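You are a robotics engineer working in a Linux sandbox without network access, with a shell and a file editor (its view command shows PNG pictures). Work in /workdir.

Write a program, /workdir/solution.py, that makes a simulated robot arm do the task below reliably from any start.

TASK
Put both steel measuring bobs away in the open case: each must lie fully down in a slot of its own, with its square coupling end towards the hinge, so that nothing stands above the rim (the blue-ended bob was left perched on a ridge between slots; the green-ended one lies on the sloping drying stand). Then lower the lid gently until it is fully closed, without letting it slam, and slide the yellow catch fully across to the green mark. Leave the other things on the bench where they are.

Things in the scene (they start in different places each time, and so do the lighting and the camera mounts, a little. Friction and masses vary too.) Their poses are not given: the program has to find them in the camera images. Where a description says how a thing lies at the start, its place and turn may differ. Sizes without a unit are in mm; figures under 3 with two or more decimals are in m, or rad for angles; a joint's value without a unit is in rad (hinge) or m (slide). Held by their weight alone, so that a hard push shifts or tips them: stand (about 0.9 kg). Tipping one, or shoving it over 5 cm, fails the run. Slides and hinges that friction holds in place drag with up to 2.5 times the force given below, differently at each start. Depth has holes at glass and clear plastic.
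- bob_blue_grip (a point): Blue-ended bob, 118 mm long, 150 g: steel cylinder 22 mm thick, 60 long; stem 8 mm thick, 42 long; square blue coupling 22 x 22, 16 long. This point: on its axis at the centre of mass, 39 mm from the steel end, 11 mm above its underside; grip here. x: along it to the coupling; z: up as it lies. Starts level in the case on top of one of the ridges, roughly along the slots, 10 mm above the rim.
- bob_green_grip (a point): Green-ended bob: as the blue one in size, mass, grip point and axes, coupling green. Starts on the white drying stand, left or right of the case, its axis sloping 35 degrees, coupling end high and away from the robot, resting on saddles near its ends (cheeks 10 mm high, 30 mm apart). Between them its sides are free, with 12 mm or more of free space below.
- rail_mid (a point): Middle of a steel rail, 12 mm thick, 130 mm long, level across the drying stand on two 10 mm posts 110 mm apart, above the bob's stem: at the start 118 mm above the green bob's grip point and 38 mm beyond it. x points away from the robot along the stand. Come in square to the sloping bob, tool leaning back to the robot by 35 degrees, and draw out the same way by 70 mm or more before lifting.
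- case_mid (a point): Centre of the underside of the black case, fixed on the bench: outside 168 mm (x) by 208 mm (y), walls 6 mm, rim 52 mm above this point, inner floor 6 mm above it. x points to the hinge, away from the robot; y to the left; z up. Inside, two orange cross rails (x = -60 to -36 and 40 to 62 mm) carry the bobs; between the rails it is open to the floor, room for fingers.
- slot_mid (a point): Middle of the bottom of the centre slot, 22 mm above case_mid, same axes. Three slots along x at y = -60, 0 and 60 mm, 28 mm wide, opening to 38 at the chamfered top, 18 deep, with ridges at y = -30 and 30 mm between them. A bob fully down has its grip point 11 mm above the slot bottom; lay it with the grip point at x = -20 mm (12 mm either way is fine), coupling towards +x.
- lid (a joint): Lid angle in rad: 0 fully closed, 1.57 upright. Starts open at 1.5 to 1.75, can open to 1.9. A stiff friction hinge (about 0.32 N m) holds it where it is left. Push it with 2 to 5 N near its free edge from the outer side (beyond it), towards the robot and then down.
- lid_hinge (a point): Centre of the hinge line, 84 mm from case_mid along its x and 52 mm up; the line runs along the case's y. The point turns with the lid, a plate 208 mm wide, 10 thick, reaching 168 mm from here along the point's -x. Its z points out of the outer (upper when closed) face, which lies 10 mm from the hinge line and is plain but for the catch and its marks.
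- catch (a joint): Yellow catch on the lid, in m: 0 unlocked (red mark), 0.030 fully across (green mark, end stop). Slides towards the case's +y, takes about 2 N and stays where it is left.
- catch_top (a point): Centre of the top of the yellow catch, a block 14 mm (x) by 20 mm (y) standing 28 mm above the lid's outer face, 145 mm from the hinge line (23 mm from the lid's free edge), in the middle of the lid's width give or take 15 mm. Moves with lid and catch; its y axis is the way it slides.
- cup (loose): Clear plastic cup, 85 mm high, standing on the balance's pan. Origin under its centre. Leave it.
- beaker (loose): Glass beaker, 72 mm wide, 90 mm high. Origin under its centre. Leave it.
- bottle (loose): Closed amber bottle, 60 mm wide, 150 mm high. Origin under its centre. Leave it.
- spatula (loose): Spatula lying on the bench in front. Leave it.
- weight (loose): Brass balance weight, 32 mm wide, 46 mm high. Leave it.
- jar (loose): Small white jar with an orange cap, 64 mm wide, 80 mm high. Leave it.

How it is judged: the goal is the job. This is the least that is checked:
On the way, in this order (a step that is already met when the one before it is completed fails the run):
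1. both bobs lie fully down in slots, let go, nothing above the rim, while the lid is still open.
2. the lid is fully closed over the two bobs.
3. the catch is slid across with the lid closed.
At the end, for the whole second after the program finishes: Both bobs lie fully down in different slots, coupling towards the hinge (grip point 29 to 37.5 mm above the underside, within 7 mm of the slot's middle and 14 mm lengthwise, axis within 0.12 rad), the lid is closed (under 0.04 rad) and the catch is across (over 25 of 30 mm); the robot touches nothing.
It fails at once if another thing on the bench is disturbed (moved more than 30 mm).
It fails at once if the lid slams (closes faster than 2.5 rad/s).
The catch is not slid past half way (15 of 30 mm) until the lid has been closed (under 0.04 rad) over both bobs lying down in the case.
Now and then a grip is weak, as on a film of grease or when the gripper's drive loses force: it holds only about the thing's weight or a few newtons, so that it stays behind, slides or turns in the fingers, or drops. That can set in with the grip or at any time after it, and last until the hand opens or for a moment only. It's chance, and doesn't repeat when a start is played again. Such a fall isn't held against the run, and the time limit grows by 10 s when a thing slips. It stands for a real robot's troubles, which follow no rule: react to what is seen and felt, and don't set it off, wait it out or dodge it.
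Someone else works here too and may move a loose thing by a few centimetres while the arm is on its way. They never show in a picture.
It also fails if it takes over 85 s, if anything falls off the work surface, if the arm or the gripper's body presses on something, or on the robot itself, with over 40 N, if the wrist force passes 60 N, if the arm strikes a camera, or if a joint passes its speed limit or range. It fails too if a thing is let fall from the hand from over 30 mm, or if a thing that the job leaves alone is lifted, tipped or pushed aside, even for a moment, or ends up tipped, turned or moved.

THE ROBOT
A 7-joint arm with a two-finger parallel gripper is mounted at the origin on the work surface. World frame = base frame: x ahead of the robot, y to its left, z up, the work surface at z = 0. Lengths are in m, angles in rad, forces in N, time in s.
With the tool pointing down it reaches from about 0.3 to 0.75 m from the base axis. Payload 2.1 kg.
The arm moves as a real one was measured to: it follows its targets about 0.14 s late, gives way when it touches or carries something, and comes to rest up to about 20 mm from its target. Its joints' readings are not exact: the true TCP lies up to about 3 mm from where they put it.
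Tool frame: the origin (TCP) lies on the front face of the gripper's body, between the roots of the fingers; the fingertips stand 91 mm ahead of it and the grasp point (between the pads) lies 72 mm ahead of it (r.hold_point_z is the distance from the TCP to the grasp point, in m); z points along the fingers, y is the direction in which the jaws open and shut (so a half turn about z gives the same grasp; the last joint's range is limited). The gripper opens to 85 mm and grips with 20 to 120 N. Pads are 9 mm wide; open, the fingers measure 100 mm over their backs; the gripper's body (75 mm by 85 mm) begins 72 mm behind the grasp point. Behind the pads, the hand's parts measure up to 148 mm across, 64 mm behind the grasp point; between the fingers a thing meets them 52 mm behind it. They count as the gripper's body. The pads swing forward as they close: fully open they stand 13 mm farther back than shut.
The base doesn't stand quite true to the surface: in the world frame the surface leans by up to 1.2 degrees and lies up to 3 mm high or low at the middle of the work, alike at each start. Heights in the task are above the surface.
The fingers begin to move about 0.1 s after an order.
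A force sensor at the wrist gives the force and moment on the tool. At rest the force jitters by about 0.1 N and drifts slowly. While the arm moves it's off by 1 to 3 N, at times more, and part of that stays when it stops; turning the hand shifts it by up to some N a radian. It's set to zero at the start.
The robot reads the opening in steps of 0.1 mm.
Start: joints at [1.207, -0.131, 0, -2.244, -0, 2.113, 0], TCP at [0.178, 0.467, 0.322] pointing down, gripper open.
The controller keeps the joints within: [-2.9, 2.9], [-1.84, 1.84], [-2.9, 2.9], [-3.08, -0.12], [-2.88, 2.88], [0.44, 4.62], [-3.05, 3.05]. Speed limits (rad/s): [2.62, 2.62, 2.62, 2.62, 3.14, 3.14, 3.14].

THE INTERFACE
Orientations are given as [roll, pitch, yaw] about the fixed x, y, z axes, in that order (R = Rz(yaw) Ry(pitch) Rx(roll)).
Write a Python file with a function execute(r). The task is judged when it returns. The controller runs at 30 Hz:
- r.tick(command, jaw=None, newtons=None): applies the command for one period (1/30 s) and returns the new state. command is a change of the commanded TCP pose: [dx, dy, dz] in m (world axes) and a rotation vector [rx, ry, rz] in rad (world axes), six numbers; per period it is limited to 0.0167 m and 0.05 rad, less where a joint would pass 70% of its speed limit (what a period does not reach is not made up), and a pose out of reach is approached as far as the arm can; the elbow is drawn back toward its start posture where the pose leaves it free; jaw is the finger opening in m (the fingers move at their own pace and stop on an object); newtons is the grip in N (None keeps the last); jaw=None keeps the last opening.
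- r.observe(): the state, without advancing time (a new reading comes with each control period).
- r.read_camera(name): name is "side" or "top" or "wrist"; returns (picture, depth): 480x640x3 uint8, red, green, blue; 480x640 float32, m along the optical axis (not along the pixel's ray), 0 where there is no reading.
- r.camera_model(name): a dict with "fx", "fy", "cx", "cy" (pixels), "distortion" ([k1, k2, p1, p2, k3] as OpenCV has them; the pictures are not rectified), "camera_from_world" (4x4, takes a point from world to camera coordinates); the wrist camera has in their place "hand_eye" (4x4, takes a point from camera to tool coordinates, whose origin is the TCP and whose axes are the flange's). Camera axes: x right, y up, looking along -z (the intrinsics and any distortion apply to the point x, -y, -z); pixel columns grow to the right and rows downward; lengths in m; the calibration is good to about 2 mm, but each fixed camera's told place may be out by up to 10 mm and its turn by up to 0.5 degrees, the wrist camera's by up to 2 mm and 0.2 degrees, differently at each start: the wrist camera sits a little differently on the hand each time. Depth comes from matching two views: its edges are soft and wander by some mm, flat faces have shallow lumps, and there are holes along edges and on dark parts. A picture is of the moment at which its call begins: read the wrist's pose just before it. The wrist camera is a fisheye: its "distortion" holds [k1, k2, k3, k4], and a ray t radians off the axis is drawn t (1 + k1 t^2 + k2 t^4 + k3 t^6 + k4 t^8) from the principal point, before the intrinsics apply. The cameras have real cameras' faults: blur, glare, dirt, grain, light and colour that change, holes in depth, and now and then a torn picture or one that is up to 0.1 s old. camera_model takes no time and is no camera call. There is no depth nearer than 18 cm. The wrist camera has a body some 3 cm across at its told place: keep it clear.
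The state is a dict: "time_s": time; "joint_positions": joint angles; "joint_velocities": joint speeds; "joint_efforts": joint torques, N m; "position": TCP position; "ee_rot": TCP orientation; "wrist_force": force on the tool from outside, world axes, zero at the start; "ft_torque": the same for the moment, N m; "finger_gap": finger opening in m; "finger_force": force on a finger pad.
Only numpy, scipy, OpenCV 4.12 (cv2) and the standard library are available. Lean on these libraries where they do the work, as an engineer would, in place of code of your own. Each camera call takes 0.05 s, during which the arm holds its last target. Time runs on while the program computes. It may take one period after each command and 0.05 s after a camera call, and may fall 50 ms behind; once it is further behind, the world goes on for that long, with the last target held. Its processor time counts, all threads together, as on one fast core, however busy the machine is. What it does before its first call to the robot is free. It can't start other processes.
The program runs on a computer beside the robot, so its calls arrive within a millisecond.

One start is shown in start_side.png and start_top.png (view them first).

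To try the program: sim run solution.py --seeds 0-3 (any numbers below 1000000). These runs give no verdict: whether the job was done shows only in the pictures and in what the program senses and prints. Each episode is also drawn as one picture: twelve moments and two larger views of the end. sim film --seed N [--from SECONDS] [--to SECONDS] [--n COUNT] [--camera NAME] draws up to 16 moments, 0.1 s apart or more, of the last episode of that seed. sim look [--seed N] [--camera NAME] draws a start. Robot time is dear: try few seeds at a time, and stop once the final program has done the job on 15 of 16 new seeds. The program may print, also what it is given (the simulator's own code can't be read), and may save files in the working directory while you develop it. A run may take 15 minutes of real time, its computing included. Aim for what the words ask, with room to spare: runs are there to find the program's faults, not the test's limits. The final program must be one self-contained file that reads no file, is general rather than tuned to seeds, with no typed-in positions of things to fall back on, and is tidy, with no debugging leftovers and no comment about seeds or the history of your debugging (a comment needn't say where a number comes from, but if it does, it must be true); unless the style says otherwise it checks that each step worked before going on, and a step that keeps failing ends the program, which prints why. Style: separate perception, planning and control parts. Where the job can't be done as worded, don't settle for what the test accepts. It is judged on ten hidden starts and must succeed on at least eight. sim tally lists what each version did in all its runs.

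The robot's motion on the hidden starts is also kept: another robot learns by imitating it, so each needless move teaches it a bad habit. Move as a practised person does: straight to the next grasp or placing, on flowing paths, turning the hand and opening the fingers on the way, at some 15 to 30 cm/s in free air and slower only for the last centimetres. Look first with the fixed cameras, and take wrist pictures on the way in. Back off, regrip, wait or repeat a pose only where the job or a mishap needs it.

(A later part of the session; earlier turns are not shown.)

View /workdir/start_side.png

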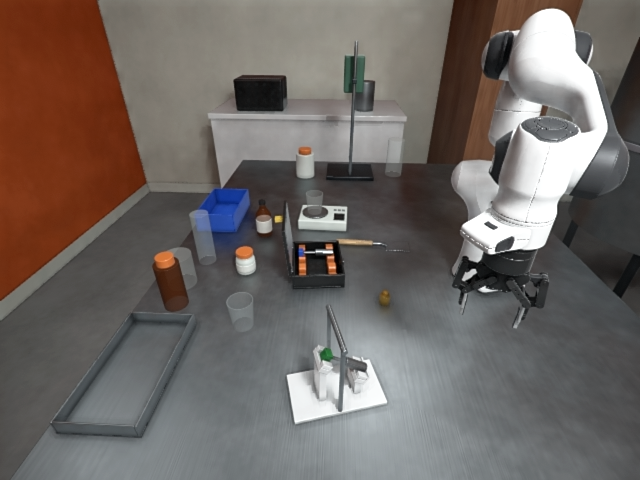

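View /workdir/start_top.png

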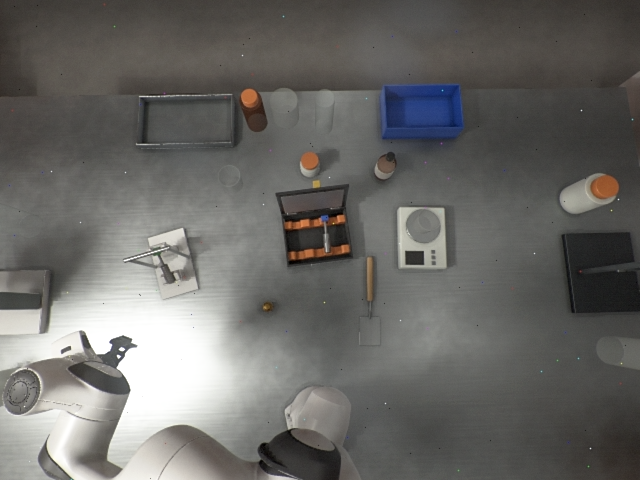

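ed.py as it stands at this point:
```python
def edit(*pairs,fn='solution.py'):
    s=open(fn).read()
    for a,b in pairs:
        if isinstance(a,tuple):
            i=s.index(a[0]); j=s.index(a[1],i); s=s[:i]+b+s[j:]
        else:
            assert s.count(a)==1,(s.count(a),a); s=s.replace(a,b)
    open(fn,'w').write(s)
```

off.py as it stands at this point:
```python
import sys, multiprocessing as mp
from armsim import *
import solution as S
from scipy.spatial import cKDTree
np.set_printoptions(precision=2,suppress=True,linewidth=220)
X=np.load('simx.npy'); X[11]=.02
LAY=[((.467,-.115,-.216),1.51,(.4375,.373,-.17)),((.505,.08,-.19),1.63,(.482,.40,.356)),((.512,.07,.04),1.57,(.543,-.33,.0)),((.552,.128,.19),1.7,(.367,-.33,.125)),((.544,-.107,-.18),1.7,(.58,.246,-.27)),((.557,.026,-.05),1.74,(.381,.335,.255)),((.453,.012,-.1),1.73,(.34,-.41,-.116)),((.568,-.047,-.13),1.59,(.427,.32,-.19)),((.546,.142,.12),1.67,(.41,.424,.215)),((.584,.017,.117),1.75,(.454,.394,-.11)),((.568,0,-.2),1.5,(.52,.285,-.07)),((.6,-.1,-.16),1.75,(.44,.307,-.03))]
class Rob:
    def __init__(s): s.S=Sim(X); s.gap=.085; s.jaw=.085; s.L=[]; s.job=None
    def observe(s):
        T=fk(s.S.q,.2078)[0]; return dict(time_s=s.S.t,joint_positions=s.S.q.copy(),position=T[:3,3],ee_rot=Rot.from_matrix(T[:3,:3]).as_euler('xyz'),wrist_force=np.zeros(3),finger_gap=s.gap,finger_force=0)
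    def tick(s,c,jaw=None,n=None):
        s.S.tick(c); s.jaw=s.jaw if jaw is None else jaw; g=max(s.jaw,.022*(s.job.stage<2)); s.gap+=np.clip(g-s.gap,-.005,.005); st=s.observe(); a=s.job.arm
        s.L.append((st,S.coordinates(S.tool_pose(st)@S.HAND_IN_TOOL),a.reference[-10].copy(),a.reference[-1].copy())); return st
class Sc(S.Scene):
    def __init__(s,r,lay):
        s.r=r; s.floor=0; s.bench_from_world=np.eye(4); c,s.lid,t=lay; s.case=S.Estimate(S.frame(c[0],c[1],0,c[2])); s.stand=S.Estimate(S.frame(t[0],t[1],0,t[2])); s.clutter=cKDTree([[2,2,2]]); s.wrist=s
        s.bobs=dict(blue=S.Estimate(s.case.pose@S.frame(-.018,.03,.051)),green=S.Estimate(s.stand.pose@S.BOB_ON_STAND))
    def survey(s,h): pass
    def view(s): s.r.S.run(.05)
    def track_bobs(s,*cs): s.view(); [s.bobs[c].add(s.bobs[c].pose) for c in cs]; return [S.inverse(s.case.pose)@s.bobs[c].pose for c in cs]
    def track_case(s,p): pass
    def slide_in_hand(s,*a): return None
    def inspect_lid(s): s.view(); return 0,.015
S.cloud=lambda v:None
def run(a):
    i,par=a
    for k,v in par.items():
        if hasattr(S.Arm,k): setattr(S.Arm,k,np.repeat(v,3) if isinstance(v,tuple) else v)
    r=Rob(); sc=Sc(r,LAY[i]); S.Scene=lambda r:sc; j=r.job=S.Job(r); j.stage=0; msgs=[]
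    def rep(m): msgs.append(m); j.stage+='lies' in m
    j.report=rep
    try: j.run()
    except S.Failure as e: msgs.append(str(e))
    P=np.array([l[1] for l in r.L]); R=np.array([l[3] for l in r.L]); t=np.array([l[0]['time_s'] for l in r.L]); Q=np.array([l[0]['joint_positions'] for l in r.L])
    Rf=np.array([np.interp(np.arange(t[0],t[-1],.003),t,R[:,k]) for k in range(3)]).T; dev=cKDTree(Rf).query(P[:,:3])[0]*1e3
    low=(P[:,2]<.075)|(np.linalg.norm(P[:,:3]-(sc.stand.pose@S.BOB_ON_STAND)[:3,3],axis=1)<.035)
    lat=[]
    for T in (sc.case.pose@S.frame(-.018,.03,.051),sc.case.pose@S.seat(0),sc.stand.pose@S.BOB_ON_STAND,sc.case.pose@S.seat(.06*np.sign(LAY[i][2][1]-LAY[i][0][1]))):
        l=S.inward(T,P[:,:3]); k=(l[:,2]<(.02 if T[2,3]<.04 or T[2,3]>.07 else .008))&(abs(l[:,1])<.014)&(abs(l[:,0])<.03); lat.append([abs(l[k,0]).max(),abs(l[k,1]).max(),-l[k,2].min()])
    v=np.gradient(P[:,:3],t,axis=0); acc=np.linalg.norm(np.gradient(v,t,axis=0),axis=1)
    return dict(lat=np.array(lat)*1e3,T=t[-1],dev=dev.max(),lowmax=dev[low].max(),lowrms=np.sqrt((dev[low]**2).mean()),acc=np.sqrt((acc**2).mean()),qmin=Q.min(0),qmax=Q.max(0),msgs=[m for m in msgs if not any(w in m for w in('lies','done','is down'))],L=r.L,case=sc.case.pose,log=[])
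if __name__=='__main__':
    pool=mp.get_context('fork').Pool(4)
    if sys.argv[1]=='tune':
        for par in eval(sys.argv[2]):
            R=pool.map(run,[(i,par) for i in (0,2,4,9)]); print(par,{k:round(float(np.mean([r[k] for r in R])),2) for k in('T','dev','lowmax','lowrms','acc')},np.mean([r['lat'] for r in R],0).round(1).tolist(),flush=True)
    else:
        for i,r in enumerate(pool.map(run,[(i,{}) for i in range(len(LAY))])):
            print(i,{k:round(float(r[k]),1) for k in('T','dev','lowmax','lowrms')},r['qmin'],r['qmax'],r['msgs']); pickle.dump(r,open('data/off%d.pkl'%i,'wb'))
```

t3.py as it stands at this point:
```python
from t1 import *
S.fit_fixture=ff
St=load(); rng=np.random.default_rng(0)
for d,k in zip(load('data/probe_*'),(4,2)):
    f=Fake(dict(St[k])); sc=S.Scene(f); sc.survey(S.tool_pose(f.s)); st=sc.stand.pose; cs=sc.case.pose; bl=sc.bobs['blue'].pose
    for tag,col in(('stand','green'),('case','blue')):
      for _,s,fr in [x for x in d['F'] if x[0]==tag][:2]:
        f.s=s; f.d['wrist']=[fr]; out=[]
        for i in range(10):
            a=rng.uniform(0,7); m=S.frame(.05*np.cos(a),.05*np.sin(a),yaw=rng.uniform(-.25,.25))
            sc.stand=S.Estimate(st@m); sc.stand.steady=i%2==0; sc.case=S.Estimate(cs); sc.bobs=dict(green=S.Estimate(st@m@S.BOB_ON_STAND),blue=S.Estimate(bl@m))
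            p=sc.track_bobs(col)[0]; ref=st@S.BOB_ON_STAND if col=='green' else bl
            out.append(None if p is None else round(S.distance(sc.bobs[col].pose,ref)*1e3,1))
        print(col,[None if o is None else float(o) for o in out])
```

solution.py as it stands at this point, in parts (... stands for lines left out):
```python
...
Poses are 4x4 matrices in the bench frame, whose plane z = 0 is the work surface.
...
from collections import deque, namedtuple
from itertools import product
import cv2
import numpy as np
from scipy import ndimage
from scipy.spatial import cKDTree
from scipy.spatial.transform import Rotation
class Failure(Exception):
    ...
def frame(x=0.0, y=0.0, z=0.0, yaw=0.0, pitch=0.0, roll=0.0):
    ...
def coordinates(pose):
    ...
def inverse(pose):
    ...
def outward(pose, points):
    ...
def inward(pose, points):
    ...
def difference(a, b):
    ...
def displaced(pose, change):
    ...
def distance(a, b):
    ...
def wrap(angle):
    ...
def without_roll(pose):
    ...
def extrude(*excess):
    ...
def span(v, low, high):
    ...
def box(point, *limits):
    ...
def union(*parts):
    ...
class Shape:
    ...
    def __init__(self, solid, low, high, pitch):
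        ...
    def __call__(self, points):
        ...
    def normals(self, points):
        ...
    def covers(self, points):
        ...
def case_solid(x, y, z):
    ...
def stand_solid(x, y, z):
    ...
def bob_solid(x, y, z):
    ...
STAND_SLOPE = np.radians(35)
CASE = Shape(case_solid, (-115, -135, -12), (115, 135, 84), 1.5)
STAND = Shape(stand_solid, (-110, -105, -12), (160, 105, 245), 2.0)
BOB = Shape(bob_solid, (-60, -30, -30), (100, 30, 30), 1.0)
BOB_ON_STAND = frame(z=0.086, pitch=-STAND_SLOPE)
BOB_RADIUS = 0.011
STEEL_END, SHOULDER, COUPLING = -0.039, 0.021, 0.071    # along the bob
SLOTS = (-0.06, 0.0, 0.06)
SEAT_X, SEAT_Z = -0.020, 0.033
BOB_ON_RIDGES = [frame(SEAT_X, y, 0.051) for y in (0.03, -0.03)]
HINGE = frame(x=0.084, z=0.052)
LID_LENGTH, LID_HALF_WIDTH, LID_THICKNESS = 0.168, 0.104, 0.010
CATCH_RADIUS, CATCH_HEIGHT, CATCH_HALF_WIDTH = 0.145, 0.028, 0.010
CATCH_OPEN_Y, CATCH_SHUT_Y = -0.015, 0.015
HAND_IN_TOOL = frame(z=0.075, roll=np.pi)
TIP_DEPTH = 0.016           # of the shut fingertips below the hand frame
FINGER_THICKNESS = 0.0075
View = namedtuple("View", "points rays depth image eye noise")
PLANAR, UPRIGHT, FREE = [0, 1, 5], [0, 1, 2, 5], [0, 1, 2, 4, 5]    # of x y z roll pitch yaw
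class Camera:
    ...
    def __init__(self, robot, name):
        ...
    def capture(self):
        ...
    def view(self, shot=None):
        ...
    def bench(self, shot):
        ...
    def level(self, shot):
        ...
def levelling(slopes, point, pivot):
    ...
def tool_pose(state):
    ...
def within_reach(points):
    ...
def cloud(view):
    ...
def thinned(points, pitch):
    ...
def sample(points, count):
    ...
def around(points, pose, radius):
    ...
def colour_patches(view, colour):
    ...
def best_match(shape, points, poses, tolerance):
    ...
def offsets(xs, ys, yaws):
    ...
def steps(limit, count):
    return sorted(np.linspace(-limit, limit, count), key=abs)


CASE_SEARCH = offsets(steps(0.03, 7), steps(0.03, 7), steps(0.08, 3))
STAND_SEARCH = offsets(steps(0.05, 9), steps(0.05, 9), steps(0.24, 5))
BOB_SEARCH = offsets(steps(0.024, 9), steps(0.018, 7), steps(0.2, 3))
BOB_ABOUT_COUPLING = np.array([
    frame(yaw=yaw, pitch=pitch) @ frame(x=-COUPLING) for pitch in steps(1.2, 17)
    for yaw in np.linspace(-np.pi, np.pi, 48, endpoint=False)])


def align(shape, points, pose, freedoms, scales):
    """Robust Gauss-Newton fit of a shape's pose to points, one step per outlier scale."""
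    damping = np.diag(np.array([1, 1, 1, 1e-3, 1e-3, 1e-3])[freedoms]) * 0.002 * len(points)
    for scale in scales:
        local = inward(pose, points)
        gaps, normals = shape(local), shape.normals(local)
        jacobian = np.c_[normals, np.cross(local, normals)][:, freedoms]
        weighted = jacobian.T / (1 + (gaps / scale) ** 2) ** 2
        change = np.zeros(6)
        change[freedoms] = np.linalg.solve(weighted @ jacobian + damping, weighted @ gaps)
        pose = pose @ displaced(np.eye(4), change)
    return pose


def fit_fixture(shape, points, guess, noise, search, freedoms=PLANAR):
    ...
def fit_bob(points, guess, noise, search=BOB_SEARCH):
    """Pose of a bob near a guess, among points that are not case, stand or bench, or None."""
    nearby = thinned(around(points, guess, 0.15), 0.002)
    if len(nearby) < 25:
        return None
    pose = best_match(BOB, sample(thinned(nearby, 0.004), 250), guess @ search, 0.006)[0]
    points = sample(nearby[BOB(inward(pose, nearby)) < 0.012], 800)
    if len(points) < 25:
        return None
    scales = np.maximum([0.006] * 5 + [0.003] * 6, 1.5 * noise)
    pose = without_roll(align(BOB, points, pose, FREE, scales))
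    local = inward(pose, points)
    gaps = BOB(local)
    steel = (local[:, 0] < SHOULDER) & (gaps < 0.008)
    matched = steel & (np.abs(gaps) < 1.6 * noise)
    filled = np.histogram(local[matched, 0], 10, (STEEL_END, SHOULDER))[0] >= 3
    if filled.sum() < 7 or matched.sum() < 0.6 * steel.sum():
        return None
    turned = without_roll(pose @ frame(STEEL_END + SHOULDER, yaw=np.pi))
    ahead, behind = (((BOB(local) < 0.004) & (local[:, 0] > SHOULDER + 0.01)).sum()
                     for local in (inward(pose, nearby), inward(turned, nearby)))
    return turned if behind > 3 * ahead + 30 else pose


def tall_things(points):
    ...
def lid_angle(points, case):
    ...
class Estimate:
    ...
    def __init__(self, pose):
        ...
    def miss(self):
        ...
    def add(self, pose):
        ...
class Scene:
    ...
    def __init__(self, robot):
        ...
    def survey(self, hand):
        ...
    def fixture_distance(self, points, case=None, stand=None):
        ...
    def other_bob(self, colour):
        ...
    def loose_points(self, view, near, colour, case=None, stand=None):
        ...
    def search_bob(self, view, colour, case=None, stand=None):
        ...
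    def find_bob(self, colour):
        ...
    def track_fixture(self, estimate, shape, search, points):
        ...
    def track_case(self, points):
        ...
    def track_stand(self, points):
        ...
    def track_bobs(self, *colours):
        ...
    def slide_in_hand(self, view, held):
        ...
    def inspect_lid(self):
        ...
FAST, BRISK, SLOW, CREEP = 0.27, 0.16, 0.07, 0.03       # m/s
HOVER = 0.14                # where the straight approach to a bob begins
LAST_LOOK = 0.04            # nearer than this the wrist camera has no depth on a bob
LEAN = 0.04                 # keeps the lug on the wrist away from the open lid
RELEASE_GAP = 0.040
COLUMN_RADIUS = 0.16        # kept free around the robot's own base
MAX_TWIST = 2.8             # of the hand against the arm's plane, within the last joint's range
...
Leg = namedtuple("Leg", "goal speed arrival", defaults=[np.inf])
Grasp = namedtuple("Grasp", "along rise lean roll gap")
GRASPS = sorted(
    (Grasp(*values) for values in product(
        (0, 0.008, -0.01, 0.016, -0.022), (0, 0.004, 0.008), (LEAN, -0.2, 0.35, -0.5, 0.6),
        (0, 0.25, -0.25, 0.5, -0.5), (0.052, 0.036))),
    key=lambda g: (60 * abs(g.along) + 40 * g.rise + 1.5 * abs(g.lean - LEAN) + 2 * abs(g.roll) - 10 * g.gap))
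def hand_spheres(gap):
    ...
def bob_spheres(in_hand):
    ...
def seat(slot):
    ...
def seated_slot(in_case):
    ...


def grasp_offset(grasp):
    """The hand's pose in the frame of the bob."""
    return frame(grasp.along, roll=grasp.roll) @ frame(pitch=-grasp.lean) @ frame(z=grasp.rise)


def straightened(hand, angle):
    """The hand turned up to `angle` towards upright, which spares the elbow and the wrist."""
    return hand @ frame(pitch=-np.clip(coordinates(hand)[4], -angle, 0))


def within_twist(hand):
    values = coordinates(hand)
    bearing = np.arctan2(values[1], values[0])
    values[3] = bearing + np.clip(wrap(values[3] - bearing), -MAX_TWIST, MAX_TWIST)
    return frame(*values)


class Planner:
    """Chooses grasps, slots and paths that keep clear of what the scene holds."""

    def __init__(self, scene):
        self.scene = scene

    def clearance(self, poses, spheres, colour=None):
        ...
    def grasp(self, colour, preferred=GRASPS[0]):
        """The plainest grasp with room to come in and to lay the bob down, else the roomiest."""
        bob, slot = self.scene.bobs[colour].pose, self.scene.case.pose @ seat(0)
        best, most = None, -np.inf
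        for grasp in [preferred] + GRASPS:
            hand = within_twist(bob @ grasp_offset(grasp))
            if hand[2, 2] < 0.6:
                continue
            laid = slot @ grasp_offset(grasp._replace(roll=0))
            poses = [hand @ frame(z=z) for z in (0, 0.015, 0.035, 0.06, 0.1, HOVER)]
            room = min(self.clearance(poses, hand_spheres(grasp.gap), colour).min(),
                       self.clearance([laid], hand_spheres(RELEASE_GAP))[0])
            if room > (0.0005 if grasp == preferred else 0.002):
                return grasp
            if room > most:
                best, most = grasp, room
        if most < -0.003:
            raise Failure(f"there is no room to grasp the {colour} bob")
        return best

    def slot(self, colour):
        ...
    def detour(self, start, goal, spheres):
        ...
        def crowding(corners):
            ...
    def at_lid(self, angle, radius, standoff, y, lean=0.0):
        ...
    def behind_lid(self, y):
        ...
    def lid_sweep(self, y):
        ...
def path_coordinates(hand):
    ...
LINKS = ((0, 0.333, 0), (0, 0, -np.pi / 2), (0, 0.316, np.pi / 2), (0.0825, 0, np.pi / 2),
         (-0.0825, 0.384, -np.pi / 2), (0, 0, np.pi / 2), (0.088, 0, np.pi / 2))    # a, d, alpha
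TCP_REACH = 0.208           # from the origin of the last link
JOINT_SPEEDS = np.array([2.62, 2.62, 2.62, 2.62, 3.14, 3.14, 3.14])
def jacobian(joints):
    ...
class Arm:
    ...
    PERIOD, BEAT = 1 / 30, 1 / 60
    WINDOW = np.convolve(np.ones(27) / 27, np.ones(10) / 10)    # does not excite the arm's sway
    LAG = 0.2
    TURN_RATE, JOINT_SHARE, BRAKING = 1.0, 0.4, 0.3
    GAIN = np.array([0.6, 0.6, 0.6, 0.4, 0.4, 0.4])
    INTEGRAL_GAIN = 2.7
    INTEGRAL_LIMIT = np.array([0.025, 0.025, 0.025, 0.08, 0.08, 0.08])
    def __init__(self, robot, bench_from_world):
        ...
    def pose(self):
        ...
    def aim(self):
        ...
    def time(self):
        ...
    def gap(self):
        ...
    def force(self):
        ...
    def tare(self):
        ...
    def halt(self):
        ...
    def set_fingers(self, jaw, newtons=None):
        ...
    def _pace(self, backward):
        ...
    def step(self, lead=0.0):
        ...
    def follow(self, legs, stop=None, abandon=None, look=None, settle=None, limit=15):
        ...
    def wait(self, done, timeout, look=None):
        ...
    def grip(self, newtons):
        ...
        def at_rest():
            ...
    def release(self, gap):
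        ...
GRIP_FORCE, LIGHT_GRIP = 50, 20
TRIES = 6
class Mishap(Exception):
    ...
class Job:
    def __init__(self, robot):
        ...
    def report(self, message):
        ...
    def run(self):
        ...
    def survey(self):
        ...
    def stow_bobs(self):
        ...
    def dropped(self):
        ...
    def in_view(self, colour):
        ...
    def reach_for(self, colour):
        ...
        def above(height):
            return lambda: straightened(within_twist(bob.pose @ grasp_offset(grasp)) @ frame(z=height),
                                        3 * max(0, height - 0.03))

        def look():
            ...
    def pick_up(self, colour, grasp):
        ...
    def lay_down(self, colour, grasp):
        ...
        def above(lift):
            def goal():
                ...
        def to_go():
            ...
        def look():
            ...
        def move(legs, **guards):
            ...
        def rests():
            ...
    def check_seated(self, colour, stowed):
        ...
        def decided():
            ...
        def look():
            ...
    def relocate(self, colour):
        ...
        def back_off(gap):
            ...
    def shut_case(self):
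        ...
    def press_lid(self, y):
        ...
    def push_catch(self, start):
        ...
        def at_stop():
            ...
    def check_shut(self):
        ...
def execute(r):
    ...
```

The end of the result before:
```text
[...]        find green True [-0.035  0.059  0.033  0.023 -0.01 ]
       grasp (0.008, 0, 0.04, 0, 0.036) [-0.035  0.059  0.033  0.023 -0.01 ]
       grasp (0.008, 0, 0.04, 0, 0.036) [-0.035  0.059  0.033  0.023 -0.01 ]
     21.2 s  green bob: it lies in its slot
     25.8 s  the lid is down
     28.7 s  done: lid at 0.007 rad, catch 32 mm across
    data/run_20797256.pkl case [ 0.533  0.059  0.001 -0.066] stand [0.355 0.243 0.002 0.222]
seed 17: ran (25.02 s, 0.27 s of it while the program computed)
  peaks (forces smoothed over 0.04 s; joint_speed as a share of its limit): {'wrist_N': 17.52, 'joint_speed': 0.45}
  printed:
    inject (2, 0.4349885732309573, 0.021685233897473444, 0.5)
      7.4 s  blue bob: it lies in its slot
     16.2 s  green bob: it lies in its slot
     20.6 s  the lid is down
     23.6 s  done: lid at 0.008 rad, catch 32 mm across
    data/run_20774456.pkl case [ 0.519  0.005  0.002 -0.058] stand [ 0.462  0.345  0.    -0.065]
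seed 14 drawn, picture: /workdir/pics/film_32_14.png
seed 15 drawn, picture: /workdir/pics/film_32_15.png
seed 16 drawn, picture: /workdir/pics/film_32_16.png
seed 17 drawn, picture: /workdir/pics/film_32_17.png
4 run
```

```bash
cd /workdir; cat > e11.py <<'E'
from ed import edit
edit(
(('def straightened(hand','def within_twist'),''),
('''class Planner:''','''def approach(bob, grasp, height):
    """The hand's pose at a height above its grasp, on the straight line in. Far out it is
    turned towards upright, which spares the elbow and the wrist."""
    hand = within_twist(bob @ grasp_offset(grasp)) @ frame(z=height)
    return hand @ frame(pitch=np.clip(-coordinates(hand)[4], 0, 3 * max(0, height - 0.03)))


class Planner:'''),
('''            hand = within_twist(bob @ grasp_offset(grasp))
            if hand[2, 2] < 0.6:''','''            if approach(bob, grasp, 0)[2, 2] < 0.6:'''),
('poses = [hand @ frame(z=z) for z in','poses = [approach(bob, grasp, height) for height in'),
('''straightened(within_twist(bob.pose @ grasp_offset(grasp)) @ frame(z=height),
                                        3 * max(0, height - 0.03))''','approach(bob.pose, grasp, height)'),
(('    pose = best_match(BOB, sample(thinned(nearby','    local = inward(pose, points)\n    gaps = BOB'),'''    coarse, pose = sample(thinned(nearby, 0.004), 250), guess
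    for candidates in (search, BOB_LENGTHWISE):
        pose = best_match(BOB, coarse, pose @ candidates, 0.006)[0]
        points = sample(nearby[BOB(inward(pose, nearby)) < 0.012], 600)
        if len(points) < 25:
            return None
        scales = np.maximum([0.006] * 4 + [0.003] * 3, 1.5 * noise)
        pose = without_roll(align(BOB, points, pose, FREE, scales))
'''),
('BOB_ABOUT_COUPLING = np','BOB_LENGTHWISE = offsets(steps(0.045, 31), [0], [0])\nBOB_ABOUT_COUPLING = np'),
)
E
python e11.py; sed -i 's/p=sc.track_bobs(col)\[0\];/p=sc.track_bobs(col)[0]; e0=S.distance(sc.stand.recent[-1],st)*1e3 if col=="green" and sc.stand.recent else 0; p=p if "1" in sys.argv else sc.track_bobs(col)[0];/; s/out.append(None if p is None else round(S.distance(sc.bobs\[col\].pose,ref)\*1e3,1))/out.append(None if p is None else "%.0f(%.0f)"%(S.distance(sc.bobs[col].recent[-1],ref)*1e3,e0))/; s/\[None if o is None else float(o) for o in out\]/*out/; 1a import sys' t3.py; OMP_NUM_THREADS=1 python t3.py 1;  OMP_NUM_THREADS=1 python t3.py 2
cat >> e12.py <<'E'
from ed import edit
edit(("class Rob:","""if 'near' in sys.argv: LAY=[((.533,.06*s*-1,0),1.6,(x,s*y,s*w)) for x,y in ((.355,.243),(.33,.22)) for s in (1,-1) for w in (-.35,0,.2,.38)]
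class Rob:"""),fn='off.py')
E
python e12.py; OMP_NUM_THREADS=1 python off.py near; python - <<'E'
import pickle,glob,numpy as np
for f in sorted(glob.glob('data/run_2*')):
    d=pickle.load(open(f,'rb')); Q=np.array([l[0]['joint_positions'] for l in d['L']]); print(f,d['stand'][:2,3].round(2),Q.min(0).round(2),Q.max(0).round(2),sum(x[1]!='slide' and x[2] is None for x in d['log']))
E
```

```text
import 0.9689748287200928
green 5(6) 5(6) 5(10) 5(6) 5(6) 5(6) 6(4) 5(6) 5(6) 5(6)
green 6(7) 24(7) 6(7) 6(7) 25(9) 6(7) 6(6) 23(7) 23(7) 6(7)
blue 7(0) 7(0) 7(0) 7(0) 7(0) 7(0) 7(0) 6(0) 7(0) 7(0)
blue 8(0) 5(0) 8(0) 22(0) 8(0) 8(0) 8(0) 8(0) 8(0) 8(0)
green 22(3) 2(3) 2(3) 2(3) 24(3) 2(3) 2(3) 2(3) 20(3) 2(3)
green 3(3) 3(3) 20(3) 3(3) 3(3) 20(3) 72(4) 3(3) 3(3) 3(3)
blue 6(0) 6(0) 6(0) 6(0) 6(0) 6(0) 19(0) 6(0) 6(0) 6(0)
blue 5(0) 5(0) 5(0) 5(0) 5(0) 5(0) 5(0) 5(0) 5(0) 5(0)
import 1.0125882625579834
green 5(6) 5(6) 5(10) 5(6) 5(6) 5(6) 5(4) 5(6) 5(6) 5(6)
green 6(7) 22(7) 6(7) 6(7) 22(9) 6(7) 6(6) 23(7) 22(7) 6(7)
blue 7(0) 7(0) 7(0) 7(0) 7(0) 7(0) 7(0) 7(0) 7(0) 7(0)
blue 8(0) 8(0) 8(0) 8(0) 8(0) 8(0) 8(0) 8(0) 8(0) 8(0)
green 1(3) 2(3) 2(3) 2(3) 2(3) 2(3) 2(3) 2(3) 2(3) 2(3)
green 3(3) 3(3) 3(3) 3(3) 3(3) 3(3) 3(4) 3(3) 3(3) 3(3)
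blue 6(0) 6(0) 6(0) 6(0) 6(0) 6(0) 6(0) 6(0) 6(0) 6(0)
blue 5(0) 5(0) 5(0) 5(0) 5(0) 5(0) 5(0) 5(0) 5(0) 5(0)
0 {'T': 24.5, 'dev': 10.9, 'lowmax': 7.6, 'lowrms': 2.5} [-0.59 -0.93 -0.47 -3.14 -0.82  2.01 -0.25] [ 1.21  0.29  1.44 -1.8   0.15  2.9   2.01] []
1 {'T': 24.3, 'dev': 12.4, 'lowmax': 9.0, 'lowrms': 2.6} [-0.66 -0.76 -0.45 -3.13 -0.51  2.11 -0.25] [ 1.21  0.29  1.52 -1.8   0.14  3.36  1.4 ] []
2 {'T': 24.6, 'dev': 8.0, 'lowmax': 8.0, 'lowrms': 2.4} [-0.79 -0.8  -0.45 -3.19 -0.41  2.11 -0.25] [ 1.21  0.29  1.61 -1.8   0.14  3.57  1.  ] []
3 {'T': 24.4, 'dev': 15.5, 'lowmax': 5.7, 'lowrms': 2.5} [-0.35 -0.83 -0.45 -3.17 -0.14  2.11 -0.25] [ 1.21  0.29  1.27 -1.8   0.68  3.83  0.35] []
4 {'T': 23.7, 'dev': 11.4, 'lowmax': 5.6, 'lowrms': 2.2} [-0.59 -0.94 -1.53 -3.15 -0.25  2.11 -1.72] [ 1.21  0.29  0.26 -1.84  0.43  2.97  0.18] []
5 {'T': 23.5, 'dev': 12.4, 'lowmax': 7.9, 'lowrms': 2.5} [-0.47 -0.8  -1.57 -3.14 -0.26  2.11 -1.26] [ 1.21  0.28  0.24 -1.84  0.32  3.36  0.18] []
6 {'T': 23.6, 'dev': 12.6, 'lowmax': 7.5, 'lowrms': 2.5} [-0.5  -0.83 -1.65 -3.17 -0.28  2.11 -0.89] [ 1.21  0.28  0.27 -1.84  0.26  3.57  0.18] []
7 {'T': 24.2, 'dev': 15.7, 'lowmax': 6.9, 'lowrms': 2.4} [-0.51 -0.85 -0.91 -3.16 -0.85  2.11 -0.19] [ 1.21  0.29  0.03 -1.84  0.15  3.81  0.21] []
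8 {'T': 24.5, 'dev': 11.0, 'lowmax': 5.6, 'lowrms': 2.1} [-0.42 -0.98 -0.47 -2.97 -0.51  2.01 -0.25] [ 1.21  0.29  1.39 -1.8   0.18  2.98  1.8 ] []
9 {'T': 24.4, 'dev': 8.9, 'lowmax': 7.7, 'lowrms': 2.6} [-0.5  -0.91 -0.47 -3.23 -0.4   2.01 -0.25] [ 1.21  0.29  1.44 -1.8   0.15  3.38  1.33] []
10 {'T': 25.0, 'dev': 8.5, 'lowmax': 6.9, 'lowrms': 2.1} [-0.65 -1.03 -0.46 -3.23 -0.28  2.06 -0.25] [ 1.21  0.29  1.53 -1.8   0.15  3.61  0.91] []
11 {'T': 24.4, 'dev': 11.0, 'lowmax': 9.2, 'lowrms': 3.0} [-0.53 -0.84 -0.46 -3.18 -0.62  2.11 -0.25] [ 1.21  0.29  1.45 -1.8   0.15  3.4   1.26] []
12 {'T': 23.9, 'dev': 10.4, 'lowmax': 4.5, 'lowrms': 2.0} [-0.55 -0.99 -1.46 -2.97 -0.29  2.11 -1.65] [ 1.21  0.29  0.31 -1.84  0.3   3.    0.18] []
13 {'T': 23.7, 'dev': 9.2, 'lowmax': 6.2, 'lowrms': 2.3} [-0.55 -0.97 -1.48 -3.14 -0.31  2.11 -1.19] [ 1.21  0.29  0.3  -1.84  0.2   3.38  0.18] []
14 {'T': 24.3, 'dev': 9.2, 'lowmax': 6.1, 'lowrms': 2.1} [-0.57 -1.04 -1.57 -3.22 -0.32  2.11 -0.82] [ 1.21  0.29  0.28 -1.84  0.18  3.61  0.18] []
15 {'T': 23.5, 'dev': 8.3, 'lowmax': 8.3, 'lowrms': 2.6} [-0.47 -0.88 -1.49 -3.14 -0.12  2.11 -1.11] [ 1.21  0.28  0.28 -1.84  0.42  3.4   0.18] []
data/run_20179578.pkl [0.45 0.38] [-0.08 -0.28 -0.39 -2.7  -1.32  2.11 -0.27] [ 1.21  0.46  0.47 -1.53  0.19  2.73  2.09] 0
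data/run_20180529.pkl [0.41 0.43] [ 0.2  -0.21 -0.31 -2.59 -1.57  2.11 -0.1 ] [ 1.21  0.39  0.38 -1.65  0.12  2.8   2.06] 0
data/run_20184587.pkl [0.44 0.33] [-0.14 -0.4  -0.45 -2.78 -1.38  2.11 -0.26] [ 1.21  0.41  0.63 -1.63  0.21  3.12  2.18] 0
data/run_20185095.pkl [0.38 0.34] [-0.92 -0.82 -0.37 -3.07 -0.63  2.11 -0.04] [ 1.21  0.41  1.79 -1.62  0.14  3.54  1.53] 0
data/run_20309609.pkl [0.54 0.29] [-0.06 -0.3  -0.38 -2.63 -1.54  2.11 -0.  ] [ 1.21  0.41  0.31 -1.7   0.16  2.82  2.02] 0
data/run_20309915.pkl [0.37 0.42] [ 0.24 -0.3  -0.32 -2.68 -1.32  2.11 -0.  ] [ 1.21  0.35  0.47 -1.89  0.11  2.65  2.15] 0
data/run_20313247.pkl [0.54 0.31] [ 0.01 -0.43 -0.38 -2.62 -1.54  2.11 -0.  ] [ 1.21  0.3   0.3  -1.88  0.12  2.84  1.99] 1
data/run_20368410.pkl [0.45 0.31] [-0.3  -0.43 -0.46 -2.87 -1.66  2.1  -2.36] [ 1.21  0.48  0.95 -1.52  0.21  2.88  2.18] 2
data/run_20774456.pkl [0.46 0.34] [-0.05 -0.35 -0.38 -2.76 -1.47  2.11 -0.1 ] [ 1.21  0.26  0.48 -1.9   0.16  2.72  2.1 ] 0
data/run_20783011.pkl [ 0.42 -0.24] [-0.2  -0.57 -1.75 -2.98 -0.06  2.11 -1.11] [ 1.21  0.37  0.04 -1.67  0.32  3.44  0.1 ] 0
data/run_20791528.pkl [0.5  0.24] [-0.03 -0.39 -0.44 -2.79 -1.5   2.11 -0.  ] [ 1.21  0.2   0.43 -2.08  0.1   3.17  2.15] 0
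data/run_20797256.pkl [0.36 0.24] [-0.22 -0.69 -0.38 -2.97 -0.28  1.92 -0.01] [ 1.21  0.38  0.86 -1.79  0.14  3.19  0.72] 0
```

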